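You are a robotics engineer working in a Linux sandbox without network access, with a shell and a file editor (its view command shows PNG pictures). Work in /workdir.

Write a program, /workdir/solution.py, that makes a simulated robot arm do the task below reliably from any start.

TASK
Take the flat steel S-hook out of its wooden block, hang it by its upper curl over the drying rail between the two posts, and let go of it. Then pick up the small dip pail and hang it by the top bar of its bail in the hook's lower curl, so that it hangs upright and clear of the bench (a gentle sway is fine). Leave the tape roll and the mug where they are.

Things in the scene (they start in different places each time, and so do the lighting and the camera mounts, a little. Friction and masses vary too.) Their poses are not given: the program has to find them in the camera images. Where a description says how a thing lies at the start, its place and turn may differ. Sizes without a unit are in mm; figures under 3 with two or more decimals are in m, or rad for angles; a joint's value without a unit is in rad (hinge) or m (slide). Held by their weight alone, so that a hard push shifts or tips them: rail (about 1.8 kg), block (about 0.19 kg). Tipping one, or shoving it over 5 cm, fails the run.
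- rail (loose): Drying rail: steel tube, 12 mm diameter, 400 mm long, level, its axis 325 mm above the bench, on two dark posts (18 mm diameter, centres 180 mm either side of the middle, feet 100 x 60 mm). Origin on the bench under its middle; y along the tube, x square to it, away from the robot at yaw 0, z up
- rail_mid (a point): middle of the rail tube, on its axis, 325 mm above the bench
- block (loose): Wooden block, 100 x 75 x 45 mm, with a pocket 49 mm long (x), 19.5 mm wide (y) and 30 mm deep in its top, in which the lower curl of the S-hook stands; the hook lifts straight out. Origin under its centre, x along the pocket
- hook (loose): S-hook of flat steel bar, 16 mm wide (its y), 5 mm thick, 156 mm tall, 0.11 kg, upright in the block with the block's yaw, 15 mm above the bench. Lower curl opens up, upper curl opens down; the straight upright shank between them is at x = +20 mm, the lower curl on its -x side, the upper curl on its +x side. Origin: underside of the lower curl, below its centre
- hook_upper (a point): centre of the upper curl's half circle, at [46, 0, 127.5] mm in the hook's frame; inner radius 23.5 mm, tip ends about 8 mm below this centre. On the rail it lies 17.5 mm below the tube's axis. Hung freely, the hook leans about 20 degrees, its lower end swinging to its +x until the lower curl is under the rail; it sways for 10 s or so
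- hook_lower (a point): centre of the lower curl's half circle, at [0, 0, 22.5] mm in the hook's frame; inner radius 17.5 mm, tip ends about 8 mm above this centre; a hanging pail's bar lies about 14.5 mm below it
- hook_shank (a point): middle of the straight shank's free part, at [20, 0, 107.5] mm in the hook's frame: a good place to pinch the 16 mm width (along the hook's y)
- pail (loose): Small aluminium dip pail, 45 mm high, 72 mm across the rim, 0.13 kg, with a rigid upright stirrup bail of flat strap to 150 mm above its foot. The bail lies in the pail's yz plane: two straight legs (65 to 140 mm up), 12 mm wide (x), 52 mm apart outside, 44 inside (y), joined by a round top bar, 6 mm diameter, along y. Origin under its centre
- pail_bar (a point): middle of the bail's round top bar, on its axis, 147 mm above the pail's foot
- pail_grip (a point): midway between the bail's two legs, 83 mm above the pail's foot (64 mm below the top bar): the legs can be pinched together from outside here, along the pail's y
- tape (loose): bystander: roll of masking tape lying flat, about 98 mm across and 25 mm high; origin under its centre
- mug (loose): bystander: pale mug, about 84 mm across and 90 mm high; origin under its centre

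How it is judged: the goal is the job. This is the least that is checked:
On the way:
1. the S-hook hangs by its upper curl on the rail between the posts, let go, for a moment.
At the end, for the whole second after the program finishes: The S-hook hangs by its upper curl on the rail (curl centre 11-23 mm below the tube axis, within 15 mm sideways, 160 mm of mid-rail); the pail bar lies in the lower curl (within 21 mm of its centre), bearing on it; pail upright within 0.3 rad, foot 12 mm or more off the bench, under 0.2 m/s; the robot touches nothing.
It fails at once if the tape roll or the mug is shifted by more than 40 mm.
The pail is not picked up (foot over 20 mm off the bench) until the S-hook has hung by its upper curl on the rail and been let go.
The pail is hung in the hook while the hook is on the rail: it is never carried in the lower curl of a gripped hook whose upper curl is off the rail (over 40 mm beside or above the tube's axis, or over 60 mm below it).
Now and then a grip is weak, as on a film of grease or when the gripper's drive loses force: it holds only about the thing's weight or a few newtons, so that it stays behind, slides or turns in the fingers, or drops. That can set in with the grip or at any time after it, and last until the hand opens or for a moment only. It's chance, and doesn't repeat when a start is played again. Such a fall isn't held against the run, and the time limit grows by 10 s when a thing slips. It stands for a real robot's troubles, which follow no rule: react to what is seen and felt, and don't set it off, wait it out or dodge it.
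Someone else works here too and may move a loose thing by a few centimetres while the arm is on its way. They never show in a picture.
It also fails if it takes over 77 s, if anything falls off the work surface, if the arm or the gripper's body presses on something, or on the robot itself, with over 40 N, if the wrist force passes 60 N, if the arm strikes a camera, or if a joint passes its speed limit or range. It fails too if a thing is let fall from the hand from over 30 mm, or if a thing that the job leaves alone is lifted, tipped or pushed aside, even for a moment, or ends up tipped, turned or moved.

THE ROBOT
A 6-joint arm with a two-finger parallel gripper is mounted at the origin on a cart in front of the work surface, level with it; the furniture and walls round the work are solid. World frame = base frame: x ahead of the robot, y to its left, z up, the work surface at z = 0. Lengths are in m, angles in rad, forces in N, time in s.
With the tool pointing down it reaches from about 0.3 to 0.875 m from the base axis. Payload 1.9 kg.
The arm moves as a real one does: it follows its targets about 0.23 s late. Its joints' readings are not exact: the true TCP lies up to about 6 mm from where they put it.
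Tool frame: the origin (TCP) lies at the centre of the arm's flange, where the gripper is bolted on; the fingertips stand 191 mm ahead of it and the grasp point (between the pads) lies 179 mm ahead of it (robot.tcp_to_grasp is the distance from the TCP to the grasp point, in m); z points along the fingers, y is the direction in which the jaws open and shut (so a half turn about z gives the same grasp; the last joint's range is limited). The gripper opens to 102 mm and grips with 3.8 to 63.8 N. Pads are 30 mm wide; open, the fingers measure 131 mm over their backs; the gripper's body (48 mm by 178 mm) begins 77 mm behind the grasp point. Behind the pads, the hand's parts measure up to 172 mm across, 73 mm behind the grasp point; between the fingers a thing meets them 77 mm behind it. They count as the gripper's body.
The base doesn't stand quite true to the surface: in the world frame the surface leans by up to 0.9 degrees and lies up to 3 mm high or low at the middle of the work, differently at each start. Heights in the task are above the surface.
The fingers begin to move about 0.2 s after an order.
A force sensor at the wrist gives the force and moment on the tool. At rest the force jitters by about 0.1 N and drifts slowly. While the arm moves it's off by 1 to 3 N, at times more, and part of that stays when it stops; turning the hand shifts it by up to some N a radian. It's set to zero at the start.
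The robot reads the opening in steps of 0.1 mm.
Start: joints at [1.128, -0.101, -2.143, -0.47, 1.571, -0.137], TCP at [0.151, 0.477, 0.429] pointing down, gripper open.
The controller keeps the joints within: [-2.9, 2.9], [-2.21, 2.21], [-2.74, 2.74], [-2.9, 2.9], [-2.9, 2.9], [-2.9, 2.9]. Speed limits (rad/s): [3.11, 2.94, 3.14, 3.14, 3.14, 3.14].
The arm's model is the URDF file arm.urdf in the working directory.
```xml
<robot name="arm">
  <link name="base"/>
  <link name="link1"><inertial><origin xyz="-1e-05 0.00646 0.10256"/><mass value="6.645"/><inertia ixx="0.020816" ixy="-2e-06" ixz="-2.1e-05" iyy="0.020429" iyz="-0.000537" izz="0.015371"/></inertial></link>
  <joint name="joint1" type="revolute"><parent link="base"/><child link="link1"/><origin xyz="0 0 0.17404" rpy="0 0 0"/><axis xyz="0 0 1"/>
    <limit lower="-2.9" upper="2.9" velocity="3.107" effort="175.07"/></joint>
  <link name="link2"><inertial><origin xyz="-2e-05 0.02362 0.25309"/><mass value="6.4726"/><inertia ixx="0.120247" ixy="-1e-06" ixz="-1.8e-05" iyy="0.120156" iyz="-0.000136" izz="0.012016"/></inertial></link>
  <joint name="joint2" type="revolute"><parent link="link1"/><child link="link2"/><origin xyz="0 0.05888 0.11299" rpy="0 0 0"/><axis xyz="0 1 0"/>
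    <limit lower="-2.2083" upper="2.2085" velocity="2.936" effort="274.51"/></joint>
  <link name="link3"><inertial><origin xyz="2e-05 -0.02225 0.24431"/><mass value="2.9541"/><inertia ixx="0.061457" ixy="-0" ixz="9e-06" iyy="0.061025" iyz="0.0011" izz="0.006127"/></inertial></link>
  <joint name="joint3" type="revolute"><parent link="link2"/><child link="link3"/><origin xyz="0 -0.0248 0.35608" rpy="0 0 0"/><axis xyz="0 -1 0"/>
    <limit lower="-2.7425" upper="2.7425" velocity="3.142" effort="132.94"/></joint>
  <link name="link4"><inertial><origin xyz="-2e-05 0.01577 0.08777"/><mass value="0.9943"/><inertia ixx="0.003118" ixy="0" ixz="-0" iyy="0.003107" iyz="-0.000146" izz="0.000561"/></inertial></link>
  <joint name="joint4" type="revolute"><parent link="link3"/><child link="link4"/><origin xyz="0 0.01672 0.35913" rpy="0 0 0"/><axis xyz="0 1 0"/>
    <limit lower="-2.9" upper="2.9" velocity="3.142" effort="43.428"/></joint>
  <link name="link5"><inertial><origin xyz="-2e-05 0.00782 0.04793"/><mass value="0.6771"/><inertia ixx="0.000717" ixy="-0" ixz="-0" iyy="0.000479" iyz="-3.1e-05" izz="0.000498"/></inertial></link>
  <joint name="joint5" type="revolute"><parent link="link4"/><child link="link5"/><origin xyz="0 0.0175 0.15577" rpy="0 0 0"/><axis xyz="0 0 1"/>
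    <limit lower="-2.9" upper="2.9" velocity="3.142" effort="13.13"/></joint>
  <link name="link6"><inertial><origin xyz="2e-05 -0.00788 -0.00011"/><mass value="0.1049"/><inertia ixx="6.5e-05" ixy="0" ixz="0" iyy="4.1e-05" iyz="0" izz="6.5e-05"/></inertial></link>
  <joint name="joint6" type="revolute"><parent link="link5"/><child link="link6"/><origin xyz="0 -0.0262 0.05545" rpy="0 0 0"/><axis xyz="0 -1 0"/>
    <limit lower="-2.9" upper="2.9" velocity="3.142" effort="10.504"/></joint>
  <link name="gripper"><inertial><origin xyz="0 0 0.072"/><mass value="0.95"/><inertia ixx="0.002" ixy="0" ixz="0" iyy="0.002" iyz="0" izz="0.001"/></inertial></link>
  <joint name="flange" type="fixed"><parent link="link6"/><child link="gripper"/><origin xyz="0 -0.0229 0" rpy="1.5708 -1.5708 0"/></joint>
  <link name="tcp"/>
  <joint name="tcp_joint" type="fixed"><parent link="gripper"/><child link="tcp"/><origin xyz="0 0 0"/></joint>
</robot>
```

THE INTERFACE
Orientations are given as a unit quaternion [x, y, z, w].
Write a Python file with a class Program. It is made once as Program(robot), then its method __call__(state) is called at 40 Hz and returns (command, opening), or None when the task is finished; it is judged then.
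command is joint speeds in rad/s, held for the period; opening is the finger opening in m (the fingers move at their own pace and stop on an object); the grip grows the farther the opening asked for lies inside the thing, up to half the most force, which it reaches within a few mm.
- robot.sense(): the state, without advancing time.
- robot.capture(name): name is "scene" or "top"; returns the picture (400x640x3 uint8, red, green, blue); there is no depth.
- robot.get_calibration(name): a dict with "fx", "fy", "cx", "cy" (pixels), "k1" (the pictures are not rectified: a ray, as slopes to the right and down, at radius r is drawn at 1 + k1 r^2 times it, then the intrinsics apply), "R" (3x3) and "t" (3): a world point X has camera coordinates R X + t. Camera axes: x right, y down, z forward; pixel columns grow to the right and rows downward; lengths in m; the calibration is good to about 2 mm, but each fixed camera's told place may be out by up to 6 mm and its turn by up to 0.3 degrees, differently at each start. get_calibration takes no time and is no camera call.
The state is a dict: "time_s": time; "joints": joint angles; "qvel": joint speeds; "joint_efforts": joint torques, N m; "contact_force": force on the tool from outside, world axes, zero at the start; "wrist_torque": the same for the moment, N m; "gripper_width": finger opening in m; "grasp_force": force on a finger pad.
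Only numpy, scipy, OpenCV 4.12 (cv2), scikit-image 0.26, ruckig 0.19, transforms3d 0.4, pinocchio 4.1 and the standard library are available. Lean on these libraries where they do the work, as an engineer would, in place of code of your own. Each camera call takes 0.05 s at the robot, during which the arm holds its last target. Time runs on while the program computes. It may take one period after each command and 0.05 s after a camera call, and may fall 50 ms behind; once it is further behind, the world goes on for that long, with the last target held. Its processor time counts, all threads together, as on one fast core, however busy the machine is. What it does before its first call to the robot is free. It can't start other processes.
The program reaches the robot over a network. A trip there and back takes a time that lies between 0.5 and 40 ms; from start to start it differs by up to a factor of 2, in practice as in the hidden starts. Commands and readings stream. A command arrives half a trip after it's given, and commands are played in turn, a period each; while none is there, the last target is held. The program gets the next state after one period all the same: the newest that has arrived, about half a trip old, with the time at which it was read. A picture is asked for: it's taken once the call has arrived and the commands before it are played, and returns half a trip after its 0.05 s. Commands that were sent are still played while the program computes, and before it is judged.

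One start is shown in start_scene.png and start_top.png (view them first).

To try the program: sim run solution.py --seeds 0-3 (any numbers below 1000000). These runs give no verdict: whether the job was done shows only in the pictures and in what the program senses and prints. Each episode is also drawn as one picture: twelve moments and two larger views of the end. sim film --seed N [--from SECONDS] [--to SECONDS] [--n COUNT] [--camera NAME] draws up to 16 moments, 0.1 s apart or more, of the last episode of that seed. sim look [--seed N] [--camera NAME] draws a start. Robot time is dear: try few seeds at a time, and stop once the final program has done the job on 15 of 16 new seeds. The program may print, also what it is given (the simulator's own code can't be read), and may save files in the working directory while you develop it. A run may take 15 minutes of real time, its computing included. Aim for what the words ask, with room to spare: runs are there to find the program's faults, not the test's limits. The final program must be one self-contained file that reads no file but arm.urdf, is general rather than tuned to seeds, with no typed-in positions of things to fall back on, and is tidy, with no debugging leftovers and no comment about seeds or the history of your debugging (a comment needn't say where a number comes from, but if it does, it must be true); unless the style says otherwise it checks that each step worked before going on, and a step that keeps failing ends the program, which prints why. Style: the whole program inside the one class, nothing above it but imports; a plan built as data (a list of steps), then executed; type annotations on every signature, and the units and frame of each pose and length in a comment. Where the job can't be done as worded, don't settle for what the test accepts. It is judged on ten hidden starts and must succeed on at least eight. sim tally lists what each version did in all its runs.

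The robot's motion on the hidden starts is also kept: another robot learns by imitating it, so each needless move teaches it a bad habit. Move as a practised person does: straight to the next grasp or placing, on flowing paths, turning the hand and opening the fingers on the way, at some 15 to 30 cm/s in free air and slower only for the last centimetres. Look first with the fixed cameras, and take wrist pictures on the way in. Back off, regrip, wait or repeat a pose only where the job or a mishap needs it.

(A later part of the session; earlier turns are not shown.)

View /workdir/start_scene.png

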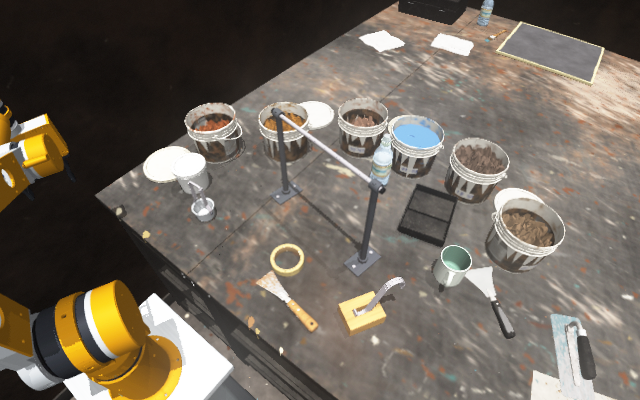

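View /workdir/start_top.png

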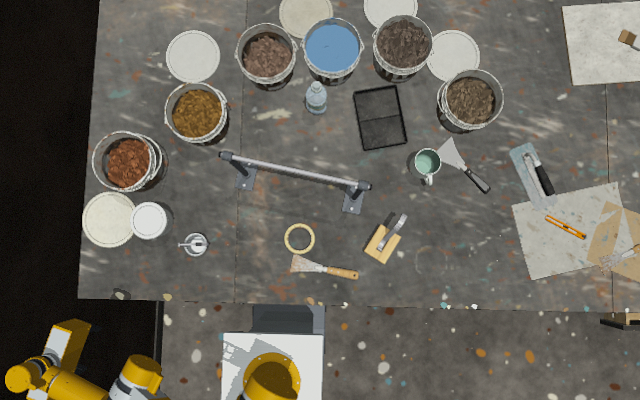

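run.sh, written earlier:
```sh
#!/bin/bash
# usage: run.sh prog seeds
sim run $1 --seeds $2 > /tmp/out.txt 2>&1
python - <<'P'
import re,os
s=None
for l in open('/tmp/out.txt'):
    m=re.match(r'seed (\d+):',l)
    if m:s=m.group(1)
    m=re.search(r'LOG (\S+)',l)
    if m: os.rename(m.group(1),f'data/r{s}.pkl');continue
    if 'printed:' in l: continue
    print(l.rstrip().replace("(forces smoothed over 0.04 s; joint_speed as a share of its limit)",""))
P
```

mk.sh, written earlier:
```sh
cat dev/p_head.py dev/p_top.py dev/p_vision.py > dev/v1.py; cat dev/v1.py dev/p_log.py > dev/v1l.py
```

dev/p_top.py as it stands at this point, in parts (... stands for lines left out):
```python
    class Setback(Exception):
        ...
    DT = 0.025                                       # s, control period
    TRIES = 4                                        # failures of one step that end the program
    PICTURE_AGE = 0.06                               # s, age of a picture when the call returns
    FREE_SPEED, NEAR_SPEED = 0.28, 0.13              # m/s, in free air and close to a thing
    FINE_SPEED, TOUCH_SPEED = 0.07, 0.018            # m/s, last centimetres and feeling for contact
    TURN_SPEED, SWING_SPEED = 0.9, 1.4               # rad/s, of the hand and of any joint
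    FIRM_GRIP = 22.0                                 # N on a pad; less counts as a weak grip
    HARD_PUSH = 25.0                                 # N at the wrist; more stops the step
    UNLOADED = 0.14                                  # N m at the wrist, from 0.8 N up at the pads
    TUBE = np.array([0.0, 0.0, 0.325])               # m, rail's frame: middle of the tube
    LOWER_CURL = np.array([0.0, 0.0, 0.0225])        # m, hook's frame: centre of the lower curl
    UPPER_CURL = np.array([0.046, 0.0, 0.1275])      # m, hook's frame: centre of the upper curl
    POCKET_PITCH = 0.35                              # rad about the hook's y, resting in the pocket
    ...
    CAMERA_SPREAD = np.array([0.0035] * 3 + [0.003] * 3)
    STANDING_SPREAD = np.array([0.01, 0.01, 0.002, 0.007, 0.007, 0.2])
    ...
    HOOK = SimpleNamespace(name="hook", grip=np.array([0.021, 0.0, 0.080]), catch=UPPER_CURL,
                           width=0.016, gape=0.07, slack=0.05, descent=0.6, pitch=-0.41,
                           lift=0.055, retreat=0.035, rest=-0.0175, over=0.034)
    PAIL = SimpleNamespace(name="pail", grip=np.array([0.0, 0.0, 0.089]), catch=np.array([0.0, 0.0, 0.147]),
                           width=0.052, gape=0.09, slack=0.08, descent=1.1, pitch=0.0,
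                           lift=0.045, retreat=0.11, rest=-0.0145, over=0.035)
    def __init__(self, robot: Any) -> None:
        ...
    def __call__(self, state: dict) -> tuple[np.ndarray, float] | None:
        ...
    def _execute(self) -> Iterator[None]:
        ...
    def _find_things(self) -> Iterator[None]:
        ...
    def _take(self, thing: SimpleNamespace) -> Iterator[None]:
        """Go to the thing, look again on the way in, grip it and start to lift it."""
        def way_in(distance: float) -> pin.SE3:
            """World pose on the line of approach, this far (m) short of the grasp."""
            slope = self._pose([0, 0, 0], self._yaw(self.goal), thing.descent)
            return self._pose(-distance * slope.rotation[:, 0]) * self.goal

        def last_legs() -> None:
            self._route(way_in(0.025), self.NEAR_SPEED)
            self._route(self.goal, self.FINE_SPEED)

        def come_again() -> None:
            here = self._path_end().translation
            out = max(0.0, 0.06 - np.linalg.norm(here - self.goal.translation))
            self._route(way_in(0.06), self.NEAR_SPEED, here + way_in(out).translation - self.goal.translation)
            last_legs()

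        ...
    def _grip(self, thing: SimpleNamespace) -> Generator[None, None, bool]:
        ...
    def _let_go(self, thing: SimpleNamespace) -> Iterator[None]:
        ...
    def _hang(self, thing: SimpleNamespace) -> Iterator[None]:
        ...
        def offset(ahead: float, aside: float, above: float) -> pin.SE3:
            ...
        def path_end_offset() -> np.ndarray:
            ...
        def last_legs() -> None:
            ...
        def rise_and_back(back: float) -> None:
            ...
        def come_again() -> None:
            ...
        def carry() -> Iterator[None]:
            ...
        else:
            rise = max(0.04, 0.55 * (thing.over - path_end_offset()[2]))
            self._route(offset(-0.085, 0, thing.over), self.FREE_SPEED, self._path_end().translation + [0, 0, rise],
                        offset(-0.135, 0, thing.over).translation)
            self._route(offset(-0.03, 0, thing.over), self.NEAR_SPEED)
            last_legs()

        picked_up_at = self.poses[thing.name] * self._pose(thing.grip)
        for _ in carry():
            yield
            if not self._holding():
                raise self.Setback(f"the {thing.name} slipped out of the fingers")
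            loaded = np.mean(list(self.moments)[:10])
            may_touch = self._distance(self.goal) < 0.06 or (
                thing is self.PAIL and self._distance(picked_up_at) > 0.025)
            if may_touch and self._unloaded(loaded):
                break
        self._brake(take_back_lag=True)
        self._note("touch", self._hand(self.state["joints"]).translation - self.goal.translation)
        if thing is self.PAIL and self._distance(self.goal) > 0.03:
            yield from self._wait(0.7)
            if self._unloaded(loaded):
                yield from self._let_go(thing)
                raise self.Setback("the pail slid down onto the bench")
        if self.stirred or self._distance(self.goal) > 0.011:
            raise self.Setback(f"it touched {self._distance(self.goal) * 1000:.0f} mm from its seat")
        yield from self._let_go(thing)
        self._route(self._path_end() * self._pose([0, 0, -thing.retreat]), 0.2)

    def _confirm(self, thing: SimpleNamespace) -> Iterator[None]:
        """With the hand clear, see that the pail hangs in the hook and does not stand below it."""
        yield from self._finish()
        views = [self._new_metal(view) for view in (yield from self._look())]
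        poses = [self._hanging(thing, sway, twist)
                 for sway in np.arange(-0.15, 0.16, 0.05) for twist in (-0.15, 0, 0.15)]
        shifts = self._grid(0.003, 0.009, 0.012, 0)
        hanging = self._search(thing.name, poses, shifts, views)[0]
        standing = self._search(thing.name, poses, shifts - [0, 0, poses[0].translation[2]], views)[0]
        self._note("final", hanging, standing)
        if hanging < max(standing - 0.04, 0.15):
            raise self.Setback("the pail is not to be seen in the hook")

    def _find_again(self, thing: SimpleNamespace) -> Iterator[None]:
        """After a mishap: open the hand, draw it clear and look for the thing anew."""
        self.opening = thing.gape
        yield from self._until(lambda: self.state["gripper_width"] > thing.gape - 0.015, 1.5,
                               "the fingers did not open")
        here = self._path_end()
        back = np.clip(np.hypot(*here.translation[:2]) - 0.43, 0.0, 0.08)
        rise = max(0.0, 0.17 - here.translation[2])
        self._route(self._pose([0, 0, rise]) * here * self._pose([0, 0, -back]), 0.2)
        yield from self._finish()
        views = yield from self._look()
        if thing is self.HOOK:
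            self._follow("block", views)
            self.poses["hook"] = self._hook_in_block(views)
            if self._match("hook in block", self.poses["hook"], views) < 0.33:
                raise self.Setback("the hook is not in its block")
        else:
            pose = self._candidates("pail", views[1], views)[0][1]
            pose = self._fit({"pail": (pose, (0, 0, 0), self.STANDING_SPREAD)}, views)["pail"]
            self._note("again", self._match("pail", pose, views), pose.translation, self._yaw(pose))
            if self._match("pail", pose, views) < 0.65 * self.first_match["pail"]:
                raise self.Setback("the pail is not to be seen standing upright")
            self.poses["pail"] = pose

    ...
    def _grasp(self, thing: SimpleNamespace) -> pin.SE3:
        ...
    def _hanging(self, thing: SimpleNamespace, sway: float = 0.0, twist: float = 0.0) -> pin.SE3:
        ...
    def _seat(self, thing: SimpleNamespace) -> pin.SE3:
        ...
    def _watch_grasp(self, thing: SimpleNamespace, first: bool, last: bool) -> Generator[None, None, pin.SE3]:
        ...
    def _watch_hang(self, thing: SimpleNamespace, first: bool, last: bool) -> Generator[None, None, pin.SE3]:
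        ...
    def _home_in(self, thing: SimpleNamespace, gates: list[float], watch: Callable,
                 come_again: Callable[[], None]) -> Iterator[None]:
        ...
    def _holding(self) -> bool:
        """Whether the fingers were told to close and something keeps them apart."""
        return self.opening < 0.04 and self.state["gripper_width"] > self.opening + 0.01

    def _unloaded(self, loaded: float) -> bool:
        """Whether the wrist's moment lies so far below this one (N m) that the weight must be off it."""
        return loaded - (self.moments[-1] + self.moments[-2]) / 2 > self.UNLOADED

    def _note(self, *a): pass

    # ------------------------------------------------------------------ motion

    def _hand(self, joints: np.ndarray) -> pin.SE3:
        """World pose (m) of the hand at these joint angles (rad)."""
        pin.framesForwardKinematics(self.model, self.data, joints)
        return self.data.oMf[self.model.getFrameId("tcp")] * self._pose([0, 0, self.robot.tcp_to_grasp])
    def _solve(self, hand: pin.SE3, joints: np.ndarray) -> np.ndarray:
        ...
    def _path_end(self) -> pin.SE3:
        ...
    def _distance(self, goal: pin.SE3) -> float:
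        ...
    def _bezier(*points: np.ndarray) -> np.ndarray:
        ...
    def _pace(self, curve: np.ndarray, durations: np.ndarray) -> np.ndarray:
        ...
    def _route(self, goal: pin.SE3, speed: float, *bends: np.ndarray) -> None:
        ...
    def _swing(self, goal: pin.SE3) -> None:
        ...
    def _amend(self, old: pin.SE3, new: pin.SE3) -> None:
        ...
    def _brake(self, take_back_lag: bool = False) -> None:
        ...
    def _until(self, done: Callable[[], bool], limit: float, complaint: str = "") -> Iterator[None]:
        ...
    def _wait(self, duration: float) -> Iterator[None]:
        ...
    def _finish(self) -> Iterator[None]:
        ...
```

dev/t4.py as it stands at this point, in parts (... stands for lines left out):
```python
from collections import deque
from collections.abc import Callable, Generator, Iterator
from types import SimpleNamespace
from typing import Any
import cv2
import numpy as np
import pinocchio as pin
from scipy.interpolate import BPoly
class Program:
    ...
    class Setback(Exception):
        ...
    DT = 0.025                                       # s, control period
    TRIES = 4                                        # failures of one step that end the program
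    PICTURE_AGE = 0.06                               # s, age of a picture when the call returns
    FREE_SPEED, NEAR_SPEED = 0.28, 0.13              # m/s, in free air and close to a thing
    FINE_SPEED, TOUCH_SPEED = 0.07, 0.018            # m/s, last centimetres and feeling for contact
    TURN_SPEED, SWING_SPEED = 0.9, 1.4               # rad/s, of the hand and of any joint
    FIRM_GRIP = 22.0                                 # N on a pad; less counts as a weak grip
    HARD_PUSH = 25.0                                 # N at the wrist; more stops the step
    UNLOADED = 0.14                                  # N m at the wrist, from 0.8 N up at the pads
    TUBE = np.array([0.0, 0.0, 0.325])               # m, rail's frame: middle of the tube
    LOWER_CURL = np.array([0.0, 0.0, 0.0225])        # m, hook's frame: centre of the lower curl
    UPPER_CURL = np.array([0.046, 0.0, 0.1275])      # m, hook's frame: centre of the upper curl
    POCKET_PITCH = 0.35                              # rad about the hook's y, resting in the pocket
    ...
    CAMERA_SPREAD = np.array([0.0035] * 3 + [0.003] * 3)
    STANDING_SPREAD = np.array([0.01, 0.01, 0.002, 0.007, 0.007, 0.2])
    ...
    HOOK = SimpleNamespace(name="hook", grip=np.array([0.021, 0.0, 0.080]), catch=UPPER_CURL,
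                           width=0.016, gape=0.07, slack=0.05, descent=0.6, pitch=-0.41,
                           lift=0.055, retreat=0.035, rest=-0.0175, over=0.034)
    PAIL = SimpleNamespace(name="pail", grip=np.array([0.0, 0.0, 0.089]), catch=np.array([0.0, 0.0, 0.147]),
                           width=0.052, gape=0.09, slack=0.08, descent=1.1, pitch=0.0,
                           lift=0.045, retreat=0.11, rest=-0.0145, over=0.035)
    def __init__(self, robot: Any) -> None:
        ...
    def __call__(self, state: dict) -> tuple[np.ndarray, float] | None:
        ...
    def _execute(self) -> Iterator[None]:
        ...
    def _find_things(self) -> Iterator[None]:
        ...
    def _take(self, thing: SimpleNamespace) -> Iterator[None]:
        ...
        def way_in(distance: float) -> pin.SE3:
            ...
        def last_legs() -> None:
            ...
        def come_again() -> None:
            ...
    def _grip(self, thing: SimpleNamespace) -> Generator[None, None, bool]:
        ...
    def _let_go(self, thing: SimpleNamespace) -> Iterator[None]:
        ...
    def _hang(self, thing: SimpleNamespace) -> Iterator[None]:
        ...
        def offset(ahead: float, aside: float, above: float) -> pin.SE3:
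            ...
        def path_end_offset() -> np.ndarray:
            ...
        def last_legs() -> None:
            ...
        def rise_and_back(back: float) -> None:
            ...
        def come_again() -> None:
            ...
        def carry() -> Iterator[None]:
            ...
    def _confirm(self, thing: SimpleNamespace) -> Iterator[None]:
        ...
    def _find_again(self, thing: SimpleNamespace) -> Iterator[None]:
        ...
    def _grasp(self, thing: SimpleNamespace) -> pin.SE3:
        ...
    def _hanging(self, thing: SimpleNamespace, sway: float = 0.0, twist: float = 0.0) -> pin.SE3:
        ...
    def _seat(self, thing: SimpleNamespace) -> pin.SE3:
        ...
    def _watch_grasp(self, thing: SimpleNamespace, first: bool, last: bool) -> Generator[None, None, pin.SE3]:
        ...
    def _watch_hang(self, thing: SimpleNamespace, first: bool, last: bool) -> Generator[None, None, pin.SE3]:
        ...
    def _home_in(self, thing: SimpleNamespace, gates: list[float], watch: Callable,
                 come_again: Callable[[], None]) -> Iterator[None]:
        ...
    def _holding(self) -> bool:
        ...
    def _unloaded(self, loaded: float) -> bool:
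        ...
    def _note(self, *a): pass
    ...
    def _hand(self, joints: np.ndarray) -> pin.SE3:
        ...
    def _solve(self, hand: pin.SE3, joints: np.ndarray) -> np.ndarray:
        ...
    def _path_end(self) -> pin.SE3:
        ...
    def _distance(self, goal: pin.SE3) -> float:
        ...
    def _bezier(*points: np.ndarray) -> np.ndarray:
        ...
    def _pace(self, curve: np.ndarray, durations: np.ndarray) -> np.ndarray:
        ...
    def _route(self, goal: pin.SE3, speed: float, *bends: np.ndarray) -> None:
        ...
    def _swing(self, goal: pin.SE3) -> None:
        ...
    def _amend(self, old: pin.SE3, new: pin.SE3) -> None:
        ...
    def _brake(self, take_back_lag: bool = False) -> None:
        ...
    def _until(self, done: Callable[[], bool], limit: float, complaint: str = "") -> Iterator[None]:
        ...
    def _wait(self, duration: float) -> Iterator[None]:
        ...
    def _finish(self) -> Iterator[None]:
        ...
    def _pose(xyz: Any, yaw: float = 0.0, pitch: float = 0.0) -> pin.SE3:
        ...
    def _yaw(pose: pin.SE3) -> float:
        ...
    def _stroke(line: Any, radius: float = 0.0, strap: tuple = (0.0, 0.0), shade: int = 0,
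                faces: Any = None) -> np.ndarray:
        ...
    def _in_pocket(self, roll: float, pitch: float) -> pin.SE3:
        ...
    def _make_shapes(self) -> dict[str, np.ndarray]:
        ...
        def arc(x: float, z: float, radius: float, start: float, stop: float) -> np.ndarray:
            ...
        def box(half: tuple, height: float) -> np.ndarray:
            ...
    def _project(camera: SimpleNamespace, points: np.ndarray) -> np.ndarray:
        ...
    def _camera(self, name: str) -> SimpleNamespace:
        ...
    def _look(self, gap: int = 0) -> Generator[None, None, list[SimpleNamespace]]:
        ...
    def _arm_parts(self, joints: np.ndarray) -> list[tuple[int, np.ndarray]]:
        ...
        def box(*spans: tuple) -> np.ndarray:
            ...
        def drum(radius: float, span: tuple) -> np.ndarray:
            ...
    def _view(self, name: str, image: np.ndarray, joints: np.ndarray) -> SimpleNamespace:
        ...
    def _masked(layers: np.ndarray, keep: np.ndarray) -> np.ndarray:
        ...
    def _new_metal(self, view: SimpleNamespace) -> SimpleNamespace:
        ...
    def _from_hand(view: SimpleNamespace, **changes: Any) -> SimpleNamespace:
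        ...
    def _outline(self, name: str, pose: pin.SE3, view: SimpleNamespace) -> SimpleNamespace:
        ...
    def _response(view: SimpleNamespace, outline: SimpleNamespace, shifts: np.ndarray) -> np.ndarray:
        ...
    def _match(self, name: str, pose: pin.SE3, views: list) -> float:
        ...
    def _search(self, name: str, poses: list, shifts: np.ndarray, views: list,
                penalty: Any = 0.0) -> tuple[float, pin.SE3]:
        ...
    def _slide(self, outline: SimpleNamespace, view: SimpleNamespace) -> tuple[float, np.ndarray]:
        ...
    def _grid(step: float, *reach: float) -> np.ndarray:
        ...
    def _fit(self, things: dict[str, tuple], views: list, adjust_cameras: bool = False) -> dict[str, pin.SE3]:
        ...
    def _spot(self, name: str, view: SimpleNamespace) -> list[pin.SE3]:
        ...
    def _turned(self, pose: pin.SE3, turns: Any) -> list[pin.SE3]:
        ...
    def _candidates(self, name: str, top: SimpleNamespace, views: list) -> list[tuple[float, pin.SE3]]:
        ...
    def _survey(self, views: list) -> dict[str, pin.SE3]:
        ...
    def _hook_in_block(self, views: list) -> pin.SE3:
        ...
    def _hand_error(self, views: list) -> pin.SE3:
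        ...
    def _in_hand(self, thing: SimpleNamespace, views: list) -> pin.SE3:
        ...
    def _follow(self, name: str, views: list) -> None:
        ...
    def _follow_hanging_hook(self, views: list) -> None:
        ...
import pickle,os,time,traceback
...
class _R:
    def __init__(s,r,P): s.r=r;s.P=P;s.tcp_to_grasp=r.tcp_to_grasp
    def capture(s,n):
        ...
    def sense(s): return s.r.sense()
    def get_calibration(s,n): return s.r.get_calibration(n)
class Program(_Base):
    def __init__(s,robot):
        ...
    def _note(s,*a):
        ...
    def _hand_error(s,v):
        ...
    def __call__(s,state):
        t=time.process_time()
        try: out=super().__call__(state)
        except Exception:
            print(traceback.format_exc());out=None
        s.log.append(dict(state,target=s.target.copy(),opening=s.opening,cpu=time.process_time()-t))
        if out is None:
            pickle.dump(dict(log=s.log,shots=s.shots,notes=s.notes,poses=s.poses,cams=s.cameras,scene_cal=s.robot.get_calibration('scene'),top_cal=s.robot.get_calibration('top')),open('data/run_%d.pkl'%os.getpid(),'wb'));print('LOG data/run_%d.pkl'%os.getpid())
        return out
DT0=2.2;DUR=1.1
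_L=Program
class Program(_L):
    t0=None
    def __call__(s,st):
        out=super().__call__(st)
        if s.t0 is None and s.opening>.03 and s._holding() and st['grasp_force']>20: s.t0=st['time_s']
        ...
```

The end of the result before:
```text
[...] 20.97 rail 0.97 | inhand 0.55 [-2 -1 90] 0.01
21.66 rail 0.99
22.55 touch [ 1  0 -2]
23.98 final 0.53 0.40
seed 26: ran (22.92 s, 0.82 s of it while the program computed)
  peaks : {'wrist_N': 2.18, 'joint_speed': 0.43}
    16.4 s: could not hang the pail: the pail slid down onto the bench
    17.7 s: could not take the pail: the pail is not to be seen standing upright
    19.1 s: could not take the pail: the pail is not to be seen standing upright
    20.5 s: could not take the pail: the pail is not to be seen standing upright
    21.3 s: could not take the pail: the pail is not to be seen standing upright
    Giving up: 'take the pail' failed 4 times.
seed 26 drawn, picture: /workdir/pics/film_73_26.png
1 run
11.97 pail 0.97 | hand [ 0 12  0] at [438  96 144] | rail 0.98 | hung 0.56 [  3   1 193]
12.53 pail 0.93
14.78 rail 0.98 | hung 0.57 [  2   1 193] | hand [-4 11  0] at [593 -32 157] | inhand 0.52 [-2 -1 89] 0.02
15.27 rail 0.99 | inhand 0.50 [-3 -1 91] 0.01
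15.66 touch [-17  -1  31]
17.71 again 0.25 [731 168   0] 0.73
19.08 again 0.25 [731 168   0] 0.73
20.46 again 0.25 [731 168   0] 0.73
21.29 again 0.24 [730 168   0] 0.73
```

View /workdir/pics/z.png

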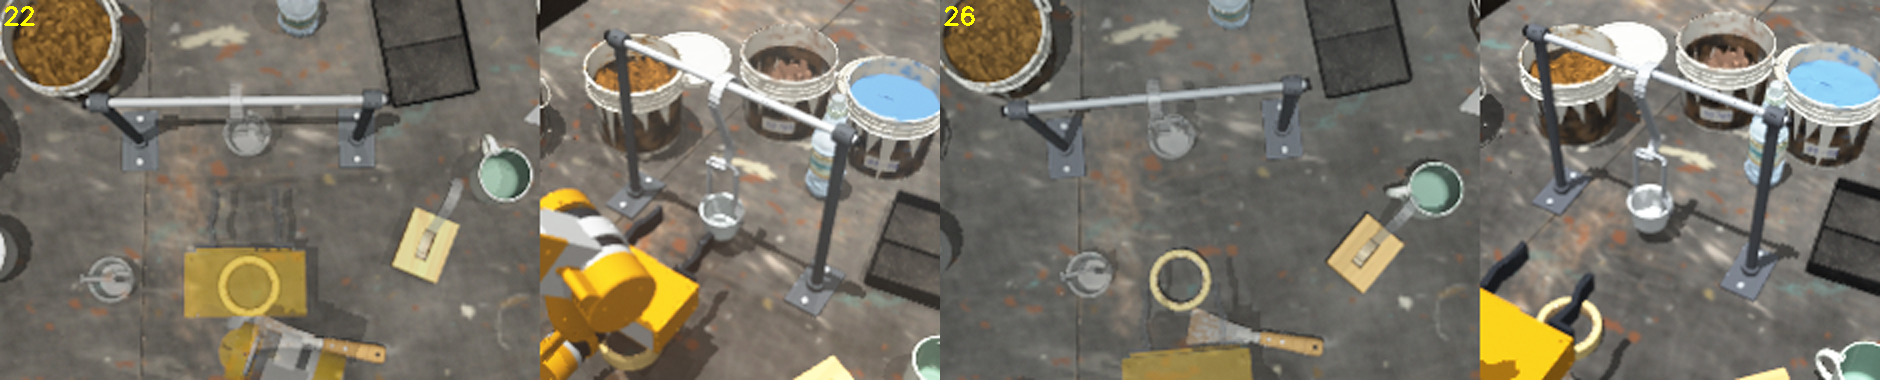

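```bash
cd /workdir; python - <<'E'
s=open('dev/p_top.py').read()
a=s.index("        picked_up_at = "); b=s.index("    def _confirm(")
s=s[:a]+'''        yield from self._set_down(thing, carry())

    def _set_down(self, thing: SimpleNamespace, carry: Iterator[None]) -> Iterator[None]:
        """Carry on until the weight comes off the wrist; if that is at the seat, let go and draw back."""
        picked_up_at = self.poses[thing.name] * self._pose(thing.grip)
        for _ in carry:
            yield
            loaded = np.mean(list(self.moments)[:10])
            may_touch = self._distance(self.goal) < 0.06 or (
                thing is self.PAIL and self._distance(picked_up_at) > 0.025)
            if not self._holding() or (may_touch and self._unloaded(loaded)):
                break
        self._brake(take_back_lag=True)
        miss = self._hand(self.state["joints"]).translation - self.goal.translation      # m, world
        self._note("touch", miss)
        slipped = not self._holding()
        if thing is self.PAIL and not slipped and np.linalg.norm(miss) > 0.03:
            yield from self._wait(0.7)               # still unloaded: it has slid down onto something
            slipped = self._unloaded(loaded)
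        if not slipped and (self.stirred or np.linalg.norm(miss) > 0.011):
            raise self.Setback(f"it touched {np.linalg.norm(miss) * 1000:.0f} mm from its seat")
        yield from self._let_go(thing)
        if np.hypot(*miss[:2]) > 0.025:              # any nearer and it may hang; the next step looks
            raise self.Setback(f"the {thing.name} slipped from the fingers")
        self._route(self._path_end() * self._pose([0, 0, -thing.retreat]), 0.2)

'''+s[b:]
s=s.replace("            last_legs()\n\n        yield from self._set_down","            last_legs()\n        yield from self._set_down")
s=s.replace('0.65 * self.first_match["pail"]','0.75 * self.first_match["pail"]')
open('dev/p_top.py','w').write(s)
E
sh dev/mk.sh; cat > dev/final.sh <<'E'
sh dev/mk.sh; python - <<'P'
import re
s=open('dev/v1.py').read()
s=s.replace("    def _note(self, *a): pass\n\n","")
s=''.join(l for l in s.splitlines(True) if 'self._note(' not in l)
open('solution.py','w').write(s.rstrip()+'\n')
P
E
sh dev/final.sh; (cat dev/v1l.py; echo 'DT0=2.2;DUR=1.1'; cat dev/f_drop.py) > dev/t4.py; dev/run.sh dev/t4.py 26; sed -n '/---- motion/,$p' solution.py; awk 'length>120' solution.py
```

```text
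seed 26: ran (19.12 s, 0.52 s of it while the program computed)
  peaks : {'wrist_N': 7.27, 'joint_speed': 0.43}
    The hook hangs on the rail and the pail hangs in the hook.
seed 26 drawn, picture: /workdir/pics/film_74_26.png
1 run
    # ------------------------------------------------------------------ motion

    def _hand(self, joints: np.ndarray) -> pin.SE3:
        """World pose (m) of the hand at these joint angles (rad)."""
        pin.framesForwardKinematics(self.model, self.data, joints)
        return self.data.oMf[self.model.getFrameId("tcp")] * self._pose([0, 0, self.robot.tcp_to_grasp])

    def _solve(self, hand: pin.SE3, joints: np.ndarray) -> np.ndarray:
        """Joint angles (rad), near the given ones, that put the hand at this world pose (m)."""
        goal, frame = hand * self._pose([0, 0, -self.robot.tcp_to_grasp]), self.model.getFrameId("tcp")
        for _ in range(80):
            pin.framesForwardKinematics(self.model, self.data, joints)
            error = pin.log6(self.data.oMf[frame].actInv(goal)).vector
            if error @ error < 1e-9 and all(abs(joints) < self.model.upperPositionLimit - 0.05):
                return joints
            jacobian = pin.computeFrameJacobian(self.model, self.data, joints, frame)
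            step = jacobian.T @ np.linalg.solve(jacobian @ jacobian.T + 1e-6 * np.eye(6), error)
            joints = joints + step * 0.2 / max(0.2, abs(step).max())
        raise self.Setback("the place is out of reach")

    def _path_end(self) -> pin.SE3:
        """World pose (m) of the hand at the end of what is planned so far."""
        return self._hand((self.path or self.recent)[-1])

    def _distance(self, goal: pin.SE3) -> float:
        """How far (m) the hand now is from a world pose."""
        return float(np.linalg.norm(self._hand(self.state["joints"]).translation - goal.translation))

    @staticmethod
    def _bezier(*points: np.ndarray) -> np.ndarray:
        """Sixty points along the Bezier curve with these control points."""
        return BPoly(np.array(points)[:, None], [0, 1])(np.linspace(0, 1, 60))

    def _pace(self, curve: np.ndarray, durations: np.ndarray) -> np.ndarray:
        """The curve sampled once per period, given how long (s) each of its pieces takes."""
        times = np.r_[0, np.cumsum(durations + 1e-9)]
        ticks = np.linspace(0, times[-1], round(times[-1] / self.DT + 0.5) + 1)[1:]
        return np.column_stack([np.interp(ticks, times, axis) for axis in curve.T])

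    def _route(self, goal: pin.SE3, speed: float, *bends: np.ndarray) -> None:
        """Extend the path to a world pose (m) at this speed (m/s), curving towards the bends (m, world)."""
        start, joints = self._path_end(), (self.path or self.recent)[-1]
        curve = self._bezier(start.translation, *bends, goal.translation)
        turn = pin.log3(start.rotation.T @ goal.rotation)
        durations = np.linalg.norm(np.diff(curve, axis=0), axis=1) / speed + 1e-9
        durations *= max(1.0, np.linalg.norm(turn) / self.TURN_SPEED / durations.sum())
        places = self._pace(curve, durations)
        for i, place in enumerate(places, 1):
            joints = self._solve(pin.SE3(start.rotation @ pin.exp3(turn * i / len(places)), place), joints)
            self.path.append(joints)

    def _swing(self, goal: pin.SE3) -> None:
        """Extend the path to a world pose (m) in joint space, turning the wrist over on the way.

        The pail must be held with the fingers well tilted. With the wrist as it starts, that would
        fold the forearm down against the base; turned over, the forearm stays above the hand.
        """
        heading = np.arctan2(goal.translation[1], goal.translation[0])
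        end = self._solve(goal, np.array([heading, 0.5, -1.6, 1.7, -1.57, 0.0]))
        bend = (self.target + end) / 2
        bend[1:4] = [-0.4, -2.15, 1.3]               # rad; drawn in, so as to pass short of the rail
        curve = self._bezier(self.target, bend, end)
        tips = np.array([self._hand(joints).translation for joints in curve])
        durations = np.maximum(np.linalg.norm(np.diff(tips, axis=0), axis=1) / self.FREE_SPEED,
                               abs(np.diff(curve, axis=0)).max(1) / self.SWING_SPEED)
        self.path.extend(self._pace(curve, durations))

    def _amend(self, old: pin.SE3, new: pin.SE3) -> None:
        """Blend the change of a goal (world poses, m) into the rest of the path."""
        shift, turn = new.translation - old.translation, pin.log3(new.rotation @ old.rotation.T)
        count = 1 + int(max(np.linalg.norm(shift) / 0.08, np.linalg.norm(turn) / 0.6) / self.DT)
        while len(self.path) < count:
            self.path.append((self.path or self.recent)[-1])
        for i, joints in enumerate(list(self.path)):
            hand, share = self._hand(joints), min(1.0, (i + 1) / count)
            self.path[i] = self._solve(pin.SE3(pin.exp3(turn * share) @ hand.rotation,
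                                               hand.translation + shift * share), joints)

    def _brake(self, take_back_lag: bool = False) -> None:
        """Drop the path and hold the present target, or else ease it back to where the arm is."""
        self.path.clear()
        self.recent.extend([self.target] * len(self.window))
        self.recent.extend([np.array(self.state["joints"])] * 7 * take_back_lag)

    def _until(self, done: Callable[[], bool], limit: float, complaint: str = "") -> Iterator[None]:
        """Let the path run until done; past the limit (s), fail with the complaint if there is one."""
        deadline = self.state["time_s"] + limit
        while not done() and self.state["time_s"] < deadline:
            yield
        if complaint and not done():
            raise self.Setback(complaint)

    def _wait(self, duration: float) -> Iterator[None]:
        """Let the path run for this long (s)."""
        yield from self._until(lambda: False, duration)

    def _finish(self) -> Iterator[None]:
        """Let the path run out and the hand all but stop."""
        end = self._path_end()
        yield from self._until(lambda: not self.path and self._distance(end) < 0.004, 6.0, "the hand is stuck")

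    # ------------------------------------------------------------------ shapes

    @staticmethod
    def _pose(xyz: Any, yaw: float = 0.0, pitch: float = 0.0) -> pin.SE3:
        """Pose at xyz (m), turned by yaw about z and then by pitch about its own y (rad)."""
        return pin.SE3(pin.rpy.rpyToMatrix(0.0, float(pitch), float(yaw)), np.array(xyz, float))

    @staticmethod
    def _yaw(pose: pin.SE3) -> float:
        """Heading (rad, world) of a pose, read from its y axis so that pitch does not matter."""
        return float(np.arctan2(-pose.rotation[0, 1], pose.rotation[1, 1]))

    @staticmethod
    def _stroke(line: Any, radius: float = 0.0, strap: tuple = (0.0, 0.0), shade: int = 0,
                faces: Any = None) -> np.ndarray:
        """Samples along a polyline (mm, thing's frame), one row each, in m.

        The line is a rod of this radius, a strap with these half sizes (along y, across), or the
        edge between two faces of a yellow box. shade: 1 lighter than its surroundings, -1 darker,
        0 either. Columns: point, tangent, two side vectors, radius, shade, is a box edge.
        """
        line = np.array(line, float)
        point, tangent = (line[1:] + line[:-1]) / 2, np.diff(line, axis=0)
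        tangent /= np.linalg.norm(tangent, axis=1, keepdims=True)
        wide = np.tile([0.0, 1.0, 0.0], (len(point), 1))
        sides = np.hstack([wide * strap[0], np.cross(tangent, wide) * strap[1]]) / 1000
        if faces is not None:
            sides[:] = np.ravel(faces)
        kind = np.tile([radius / 1000, shade, faces is not None], (len(point), 1))
        return np.hstack([point / 1000, tangent, sides, kind])

    def _in_pocket(self, roll: float, pitch: float) -> pin.SE3:
        """The hook's pose in the block's frame (m) when it leans (rad) about its lower curl's centre."""
        lean = pin.SE3(pin.rpy.rpyToMatrix(float(roll), float(pitch), 0.0), self.LOWER_CURL + [0, 0, 0.015])
        return lean * self._pose(-self.LOWER_CURL)

    def _make_shapes(self) -> dict[str, np.ndarray]:
        """The things' outlines; the figures are mm in each thing's own frame."""
        def arc(x: float, z: float, radius: float, start: float, stop: float) -> np.ndarray:
            angle = np.radians(np.linspace(start, stop, 19))
            return np.c_[x + radius * np.cos(angle), 0 * angle, z + radius * np.sin(angle)]

        def box(half: tuple, height: float) -> np.ndarray:
            edges, axes = [], np.eye(3)
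            for i, j, k in ((0, 1, 2), (1, 2, 0), (2, 0, 1)):
                for a, b in ((1, 1), (1, -1), (-1, 1), (-1, -1)):
                    middle = (a * axes[j] + b * axes[k]) * half + [0, 0, height]
                    reach = axes[i] * (half[i] - 3)
                    edges.append(stroke(line(middle - reach, middle + reach, int(half[i] / 4)),
                                        shade=1, faces=(a * axes[j], b * axes[k])))
            return np.vstack(edges)

        line, stroke = np.linspace, self._stroke
        shank = stroke(line([20, 0, 36], [20, 0, 127.5], 20), strap=(8, 2.5))
        upper = stroke(arc(46, 127.5, 26, 180, -15), strap=(8, 2.5))
        lower = stroke(np.vstack([arc(0, 22.5, 20, 160, 360), [20, 0, 36]]), strap=(8, 2.5))

        turn = line(0, 2 * np.pi, 41)
        pail = [stroke(np.c_[35 * np.cos(turn), 35 * np.sin(turn), 44 + 0 * turn], 1.5, shade=1),
                stroke(line([0, -24, 147], [0, 24, 147], 17), 3, shade=1)]
        pail += [stroke(line([0, y, 65], [0, y, 142], 11), strap=(2, 6)) for y in (-24, 24)]

        rail = [stroke(line([0, -160, 325], [0, 160, 325], 41), 6, shade=1)]
        rail += [stroke(line([0, y, 25], [0, y, 305], 26), 9, shade=-1) for y in (-180, 180)]

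        hand = box((25, 91, 48), -130)               # the gripper's body, with its halo; the back is grey
        resting, pocket = np.vstack([shank, upper]), self._in_pocket(0.0, self.POCKET_PITCH)
        resting[:, :12] = (resting[:, :12].reshape(-1, 3) @ pocket.rotation.T).reshape(-1, 12)
        resting[:, :3] += pocket.translation
        return {"rail": np.vstack(rail), "pail": np.vstack(pail), "hand": hand[hand[:, 2] > -0.177],
                "block": np.vstack([box((50, 37.5, 22.5), 22.5), resting]),
                "hook": np.vstack([lower, shank, upper]), "hook in block": np.vstack([shank, upper])}

    # ------------------------------------------------------------------ vision

    @staticmethod
    def _project(camera: SimpleNamespace, points: np.ndarray) -> np.ndarray:
        """Pixels of world points (m), lens distortion included."""
        local = (points - camera.pose.translation) @ camera.pose.rotation
        ray = local[..., :2] / local[..., 2:]
        return ray * (1 + camera.k1 * (ray * ray).sum(-1, keepdims=True)) * camera.focal + camera.centre

    def _camera(self, name: str) -> SimpleNamespace:
        """A camera's intrinsics (pixels) and its told pose in the world (m)."""
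        told = self.robot.get_calibration(name)
        return SimpleNamespace(
            pose=pin.SE3(np.array(told["R"]), np.array(told["t"])).inverse(), k1=told["k1"],
            focal=np.array([told["fx"], told["fy"]]), centre=np.array([told["cx"], told["cy"]]))

    def _look(self, gap: int = 0) -> Generator[None, None, list[SimpleNamespace]]:
        """Returns a view from each camera. A gap (periods) between them keeps a moving arm smooth."""
        views = []
        for name in self.cameras:
            yield from [None] * gap * len(views)
            image, state = self.robot.capture(name), self.robot.sense()
            views.append(self._view(name, image, state["joints"] - self.PICTURE_AGE * state["qvel"]))
        return views

    def _arm_parts(self, joints: np.ndarray) -> list[tuple[int, np.ndarray]]:
        """Convex lumps (corners in m, world) that cover the hand's body (1) and the arm (2)."""
        def box(*spans: tuple) -> np.ndarray:
            return np.stack(np.meshgrid(*spans), -1).reshape(-1, 3)

        def drum(radius: float, span: tuple) -> np.ndarray:
            angle = np.linspace(0, 2 * np.pi, 12, endpoint=False)
            return np.vstack([np.c_[radius * np.cos(angle), y + 0 * angle, radius * np.sin(angle)]
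                              for y in span])

        hand, links = self._hand(joints), self.data.oMi
        lumps = [(1, hand, box((-0.026, 0.026), (-0.091, 0.091), (-0.18, -0.076))),
                 (2, links[2], box((-0.06, 0.06), (-0.03, 0.12), (0, 0.36))),
                 (2, links[3], drum(0.075, (-0.12, 0.11))),
                 (2, links[3], box((-0.04, 0.04), (-0.065, -0.005), (0, 0.36))),
                 (2, links[4], drum(0.05, (-0.105, 0.05))),
                 (2, links[4], box((-0.036, 0.036), (-0.018, 0.054), (0, 0.2))),
                 (2, links[6], drum(0.038, (-0.02, 0.09)))]
        return [(level, corners @ frame.rotation.T + frame.translation) for level, frame, corners in lumps]

    def _view(self, name: str, image: np.ndarray, joints: np.ndarray) -> SimpleNamespace:
        """A picture made ready for fitting: lightness, yellowness, their slopes, the arm's cover."""
        red, green, blue = cv2.split(image.astype(np.float32))
        total = red + green + blue + 60
        light = cv2.log(total)
        light -= np.median(light[::8, ::8])
        yellow = np.clip((np.minimum(red, 1.4 * green) - blue) / total, -0.04, 0.2) * 6
        slopes = cv2.merge([cv2.Scharr(layer, -1, *axis, scale=1 / 32)
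                            for layer in (light, yellow) for axis in ((1, 0), (0, 1))])
        camera = self.cameras[name]
        cover = np.zeros(light.shape, np.uint8)              # 0 clear, 1 the hand's body, 2 the arm
        for level, corners in self._arm_parts(joints):
            hull = cv2.convexHull(np.round(self._project(camera, corners)).astype(np.int32))
            cv2.fillConvexPoly(cover, hull, level)
        return SimpleNamespace(name=name, camera=camera, light=light, yellow=yellow, cover=cover,
                               clear=cover == 0, all_slopes=slopes, slopes=self._masked(slopes, cover == 0),
                               fill=None, hand=self._hand(joints))

    @staticmethod
    def _masked(layers: np.ndarray, keep: np.ndarray) -> np.ndarray:
        """A copy of the layers that is zero outside keep."""
        return cv2.bitwise_and(layers, layers, mask=keep.view(np.uint8))

    def _new_metal(self, view: SimpleNamespace) -> SimpleNamespace:
        """The view reduced to grey things that the first picture did not show there."""
        first = self.first_views[view.name]
        lighter = view.light - first.light
        lighter -= np.median(lighter[::8, ::8])
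        changed = np.minimum(np.maximum(abs(lighter) / 0.15, abs(view.yellow - first.yellow) / 0.2), 1)
        metal = np.clip((view.light + 0.3) / 0.3, 0, 1) * (view.yellow < 0.5)
< truncated lines 255-285 >
...None], gain * np.sign(scale)[:, None]
        half = abs((side_a * across).sum(1)) + abs((side_b * across).sum(1)) + shape[:, 12]
        half = np.where(edge, 0.0, np.maximum(half * abs(scale), 1.1))
        keep = weight > 0.3
        column, row = np.clip(np.round(pixel).astype(int), 0, np.array(view.cover.shape[::-1]) - 1).T
        return SimpleNamespace(point=point[keep], pixel=pixel[keep], motion=motion[keep],
                               normal=normal[keep], gain=gain[keep], half=half[keep], edge=edge[keep],
                               shade=shape[keep, 13], weight=weight[keep],
                               clear=view.clear[row, column][keep])

    @staticmethod
    def _response(view: SimpleNamespace, outline: SimpleNamespace, shifts: np.ndarray) -> np.ndarray:
        """How well (-1 to 1) each sample matches the picture at each shift (pixels, K x N x 2)."""
        normal = outline.normal.astype(np.float32)
        centre = (outline.pixel + shifts).astype(np.float32)
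        total = 0.0
        for side in (np.where(outline.edge, 1, -1), np.ones(len(normal))):
            at = centre + (normal * (side * outline.half)[:, None]).astype(np.float32)
            slopes = cv2.remap(view.slopes, at, None, cv2.INTER_LINEAR)
            light = slopes[..., 0] * normal[:, 0] + slopes[..., 1] * normal[:, 1]
            yellow = slopes[..., 2] * normal[:, 0] + slopes[..., 3] * normal[:, 1]
            slope = np.where(outline.shade == 0, abs(light) + 0.5 * abs(yellow),
                             np.where(outline.edge, yellow, light) * (-side * outline.shade).astype(np.float32))
            total = total + slope / (abs(slope) + 0.1) / 2
        if view.fill is None:
            return total
        return 0.8 * total + 0.3 * cv2.remap(view.fill, centre, None, cv2.INTER_LINEAR)

    def _match(self, name: str, pose: pin.SE3, views: list) -> float:
        """Mean match of the samples that the arm does not hide."""
        total, count = 0.0, 10.0
        for view in views:
            outline = self._outline(name, pose, view)
            weight = outline.weight * outline.clear
            total += self._response(view, outline, np.zeros((1, 1, 2)))[0] @ weight
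            count += weight.sum()
        return total / count

    def _search(self, name: str, poses: list, shifts: np.ndarray, views: list,
                penalty: Any = 0.0) -> tuple[float, pin.SE3]:
        """The best match, less its penalty, among the poses, each tried at each shift (m, K x 3)."""
        scores = np.zeros((len(poses), len(shifts))) - penalty * len(views)
        for score, pose in zip(scores, poses):
            for view in views:
                outline = self._outline(name, pose, view)
                moved = np.tensordot(shifts, outline.motion, (1, 1))
                score += self._response(view, outline, moved) @ outline.weight / outline.weight.sum()
        i, k = np.unravel_index(scores.argmax(), scores.shape)
        return scores[i, k] / len(views), self._pose(shifts[k]) * poses[i]

    def _slide(self, outline: SimpleNamespace, view: SimpleNamespace) -> tuple[float, np.ndarray]:
        """The best match of an outline slid as far as a camera may be out, and the slide (pixels)."""
        shifts = self._grid(1.0, 9, 9)
        scores = self._response(view, outline, shifts[:, None]) @ outline.weight / outline.weight.sum()
        return scores.max(), shifts[scores.argmax()]

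    @staticmethod
    def _grid(step: float, *reach: float) -> np.ndarray:
        """Points of a grid of this step that reaches this far either way along each axis."""
        axes = [np.arange(-round(r / step), round(r / step) + 1) * step for r in reach]
        return np.stack(np.meshgrid(*axes), -1).reshape(-1, len(reach))

    def _fit(self, things: dict[str, tuple], views: list, adjust_cameras: bool = False) -> dict[str, pin.SE3]:
        """Refine poses on the pictures' edges, and optionally the cameras' poses with them.

        things: name -> (world pose, pivot (m, thing's frame), spread of the three shifts (m) and
        three turns (rad) in the thing's frame).
        """
        offsets = np.arange(-5, 5.01, 0.25)                  # pixels
        spread = [thing[2] for thing in things.values()]
        spread = np.concatenate(spread + [self.CAMERA_SPREAD] * (len(views) * adjust_cameras))
        rows, profiles, weights, starts = [], [], [], []
        for i, (name, (pose, pivot, _)) in enumerate(things.items()):
            for k, view in enumerate(views):
                outline = self._outline(name, pose, view)
                row = np.zeros((len(outline.point), len(spread)))
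                frames = [(i, pose * self._pose(pivot), 1)]
                frames += [(len(things) + k, view.camera.pose, -1)] * adjust_cameras
                for slot, frame, sign in frames:
                    moment = np.cross(outline.point - frame.translation, outline.gain)
                    row[:, 6 * slot:6 * slot + 6] = sign * np.hstack([outline.gain @ frame.rotation,
                                                                      moment @ frame.rotation])
                shift = self._slide(outline, view)[1] if adjust_cameras else np.zeros(2)
                rows.append(row * spread)
                profiles.append(self._response(view, outline, shift + offsets[:, None, None] * outline.normal).T)
                weights.append(outline.weight * outline.clear)
                starts.append(outline.normal @ shift)
        rows, weights, expected = np.vstack(rows), np.concatenate(weights), np.concatenate(starts)
        likely, offsets = np.exp(8 * np.vstack(profiles)), expected[:, None] + offsets
        for blur in np.repeat([1.6, 1.1, 0.8, 0.6], 3):      # pixels
            belief = likely * np.exp(-0.5 * ((offsets - expected[:, None]) / blur) ** 2)
            mass = belief.sum(1) + 1e-9
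            trust = weights * mass / (mass + 100 * blur)
            change = np.linalg.solve(rows.T * trust @ rows + np.eye(len(spread)),
                                     rows.T @ (trust * (belief * offsets).sum(1) / mass))
            expected = rows @ change
        steps = [pin.exp6(step) for step in (change * spread).reshape(-1, 6)]
        for view, step in zip(views, steps[len(things):]):
            view.camera.pose = view.camera.pose * step
        return {name: pose * self._pose(pivot) * step * self._pose(pivot).inverse()
                for (name, (pose, pivot, _)), step in zip(things.items(), steps)}

    def _spot(self, name: str, view: SimpleNamespace) -> list[pin.SE3]:
        """Likely world poses of a standing thing, from its plan shape, anywhere within reach."""
        cell = 0.005                                         # m
        height, layer, reach, turns = {                      # m above the bench; m; rad
            "rail": (0.325, view.light, 0.2, np.arange(-0.8, 0.81, 0.04)),
            "block": (0.045, np.maximum(view.yellow - 0.3, 0) * np.exp(view.light), 0.07, np.arange(-1.5, 1.6, 0.2)),
            "pail": (0.045, view.light, 0.05, [0.0])}[name]
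        x, y = np.meshgrid(np.arange(0.15, 0.9, cell), np.arange(-0.65, 0.65, cell), indexing="ij")
        pixels = self._project(view.camera, np.dstack([x, y, np.full_like(x, height)]))
        plan = cv2.remap(layer, pixels.astype(np.float32), None, cv2.INTER_LINEAR)
        span = np.arange(-round(reach / cell), round(reach / cell) + 1) * cell
        dx, dy = np.meshgrid(span, span, indexing="ij")
        maps = []
        for yaw in turns:
            u, v = abs(dx * np.cos(yaw) + dy * np.sin(yaw)), abs(dy * np.cos(yaw) - dx * np.sin(yaw))
            if name == "rail":
                inside, near = (u < 0.006) & (v < 0.165), (u < 0.016) & (v < 0.195)
            elif name == "block":
                inside, near = (u < 0.05) & (v < 0.0375), (u < 0.062) & (v < 0.05)
            else:
                inside, near = abs(np.hypot(u, v) - 0.033) < 0.004, abs(np.hypot(u, v) - 0.039) < 0.01
            kernel = inside / inside.sum() - (near & ~inside) / (near & ~inside).sum()
            maps.append(cv2.filter2D(plan, -1, kernel.astype(np.float32)))
        best, turn, found = np.max(maps, 0), np.argmax(maps, 0), []
        for _ in range(10):
            at = np.unravel_index(best.argmax(), best.shape)
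            found.append(self._pose([x[at], y[at], 0], turns[turn[at]]))
            best[np.hypot(x - x[at], y - y[at]) < 0.04] = -np.inf
        return found

    def _turned(self, pose: pin.SE3, turns: Any) -> list[pin.SE3]:
        """The pose turned about its own z by each angle (rad)."""
        return [pose * self._pose([0, 0, 0], turn) for turn in turns]

    def _candidates(self, name: str, top: SimpleNamespace, views: list) -> list[tuple[float, pin.SE3]]:
        """Matches and world poses (m) of the three likeliest places of a standing thing, best first."""
        turns = {"rail": [-0.02, 0, 0.02], "block": [-0.1, 0, 0.1], "pail": np.arange(-1.3, 1.8, 0.2)}[name]
        shifts = self._grid(0.002, 0.004, 0.004, 0)
        found = [self._search(name, self._turned(pose, turns), shifts, views) for pose in self._spot(name, top)]
        return sorted(found, key=lambda entry: -entry[0])[:3]

    def _survey(self, views: list) -> dict[str, pin.SE3]:
        """World poses (m) of rail, block and pail; also brings the two cameras into agreement."""
        scene, top = views
        poses = {}
        for name in ("rail", "block", "pail"):
            found = self._candidates(name, top, [top])
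            scores = [match + self._slide(self._outline(name, pose, scene), scene)[0] for match, pose in found]
            poses[name] = found[int(np.argmax(scores))][1]
        things = {name: (pose, (0, 0, 0), self.STANDING_SPREAD) for name, pose in poses.items()}
        return self._fit(things, views, adjust_cameras=True)

    def _hook_in_block(self, views: list) -> pin.SE3:
        """World pose of the hook, which leans about its lower curl's centre in the pocket."""
        poses = [self.poses["block"] * self._in_pocket(roll, pitch)
                 for roll in (-0.06, 0, 0.06) for pitch in np.arange(0, 0.43, 0.06)]
        pose = self._search("hook in block", poses, np.zeros((1, 3)), views)[1]
        spread = np.array([0.002, 0.001, 0.001, 0.05, 0.1, 0.03])
        return self._fit({"hook in block": (pose, self.LOWER_CURL, spread)}, views)["hook in block"]

    def _hand_error(self, views: list) -> pin.SE3:
        """Where the cameras see the hand, in the frame (m) that the joints give it."""
        views = [self._from_hand(view, slopes=self._masked(view.all_slopes, view.cover < 2), clear=view.cover < 2)
                 for view in views]
        shifts = self._grid(0.004, 0.012, 0.012, 0.012)
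        pose = self._search("hand", [pin.SE3.Identity()], shifts, views, 150 * (shifts ** 2).sum(1))[1]
        spread = np.array([0.004] * 3 + [1e-5] * 3)
        shift = self._fit({"hand": (pose, (0, 0, 0), spread)}, views)["hand"].translation
        up = views[0].hand.rotation[2]               # height is seen less well than the joints give it
        return self._pose(shift - up * (shift @ up))

    def _in_hand(self, thing: SimpleNamespace, views: list) -> pin.SE3:
        """Pose (m, hand's frame) of a held thing, which may have slid or turned in the fingers."""
        views = [self._from_hand(self._new_metal(view)) for view in views]
        name, expected = thing.name, self.held
        grip = expected.actInv(self.hand_error.translation)
        pivot = self._pose(grip)
        turns = np.arange(-0.5, 0.71, 0.1) if name == "hook" else np.arange(-0.3, 0.31, 0.1)
        slides = self._grid(0.003, 0.012, 0, 0.027) - [0, 0, 0.018]
        penalty = np.add.outer(0.04 * np.minimum(abs(turns) / 0.2, 1),
                               0.04 * np.minimum(np.linalg.norm(slides, axis=1) / 0.015, 1.5))
        found = []
        for turn, cost in zip(turns, penalty):
            pose = expected * pivot * self._pose([0, 0, 0], 0, turn) * pivot.inverse()
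            found.append(self._search(name, [pose], slides @ pose.rotation.T, views, cost))
        pose = max(found, key=lambda f: f[0])[1]
        spread = np.array([0.002, 0.002, 0.002, 0.005, 0.05, 0.005])
        pose = self._fit({name: (pose, grip, spread)}, views)[name]
        if self._match(name, pose, views) < 0.25:
            return expected
        if abs(pin.log3(expected.rotation.T @ pose.rotation)[1]) > 0.12:
            return pose
        return self._pose(pose.act(thing.catch) - expected.act(thing.catch)) * expected

    def _follow(self, name: str, views: list) -> None:
        """Update the world pose of a standing thing, which may have been moved a few centimetres."""
        pose = self.poses[name]
        match = self._match(name, pose, views)
        if match > 0.88 * self.first_match[name]:
            return
        seen = [self._outline(name, pose, view).clear.mean() for view in views]
        views = [view for view, share in zip(views, seen) if share >= 0.5 * max(seen)]
        match = self._match(name, pose, views)
        turn = {"rail": 0.025, "block": 0.1, "pail": 0.2}[name]         # rad
        found = self._search(name, self._turned(pose, turn * np.arange(-2, 3)),
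                             self._grid(0.004, 0.048, 0.048, 0), views)[1]
        found = self._search(name, self._turned(found, turn * np.arange(-3, 4) / 2),
                             self._grid(0.002, 0.004, 0.004, 0), views)[1]
        spread = np.array([0.003, 0.003, 1e-5, 1e-5, 1e-5, turn])
        found = self._fit({name: (found, (0, 0, 0), spread)}, views)[name]
        better = self._match(name, found, views)
        if name == "rail" and max(match, better) < 0.72 * self.first_match[name]:
            self.stirred = True                      # the two pictures disagree: it is sliding
            return
        if max(match, better) < 0.5 * self.first_match[name]:
            raise self.Setback(f"the {name} is not to be seen")
        if better > match + (0.015 if name == "rail" else 0.09):
            self.poses[name] = found
            self.stirred |= np.linalg.norm(found.translation - pose.translation) > 0.004

    def _follow_hanging_hook(self, views: list) -> None:
        """Update where along the rail the hook hangs; it may be swaying."""
        views = [self._new_metal(view) for view in views]
        rail = self.poses["rail"]
        poses = [self._hanging(self.HOOK, sway) for sway in np.arange(-0.24, 0.25, 0.06)]
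        pose = self._search("hook", poses, self._grid(0.002, 0, 0.05, 0) @ rail.rotation.T, views)[1]
        spread = np.array([0.002, 0.003, 0.001, 0.01, 0.05, 0.03])
        pose = self._fit({"hook": (pose, self.UPPER_CURL, spread)}, views)["hook"]
        if self._match("hook", pose, views) < 0.25:
            raise self.Setback("the hook is not to be seen on the rail")
        self.hook_place = float(rail.actInv(pose.act(self.UPPER_CURL))[1])
```

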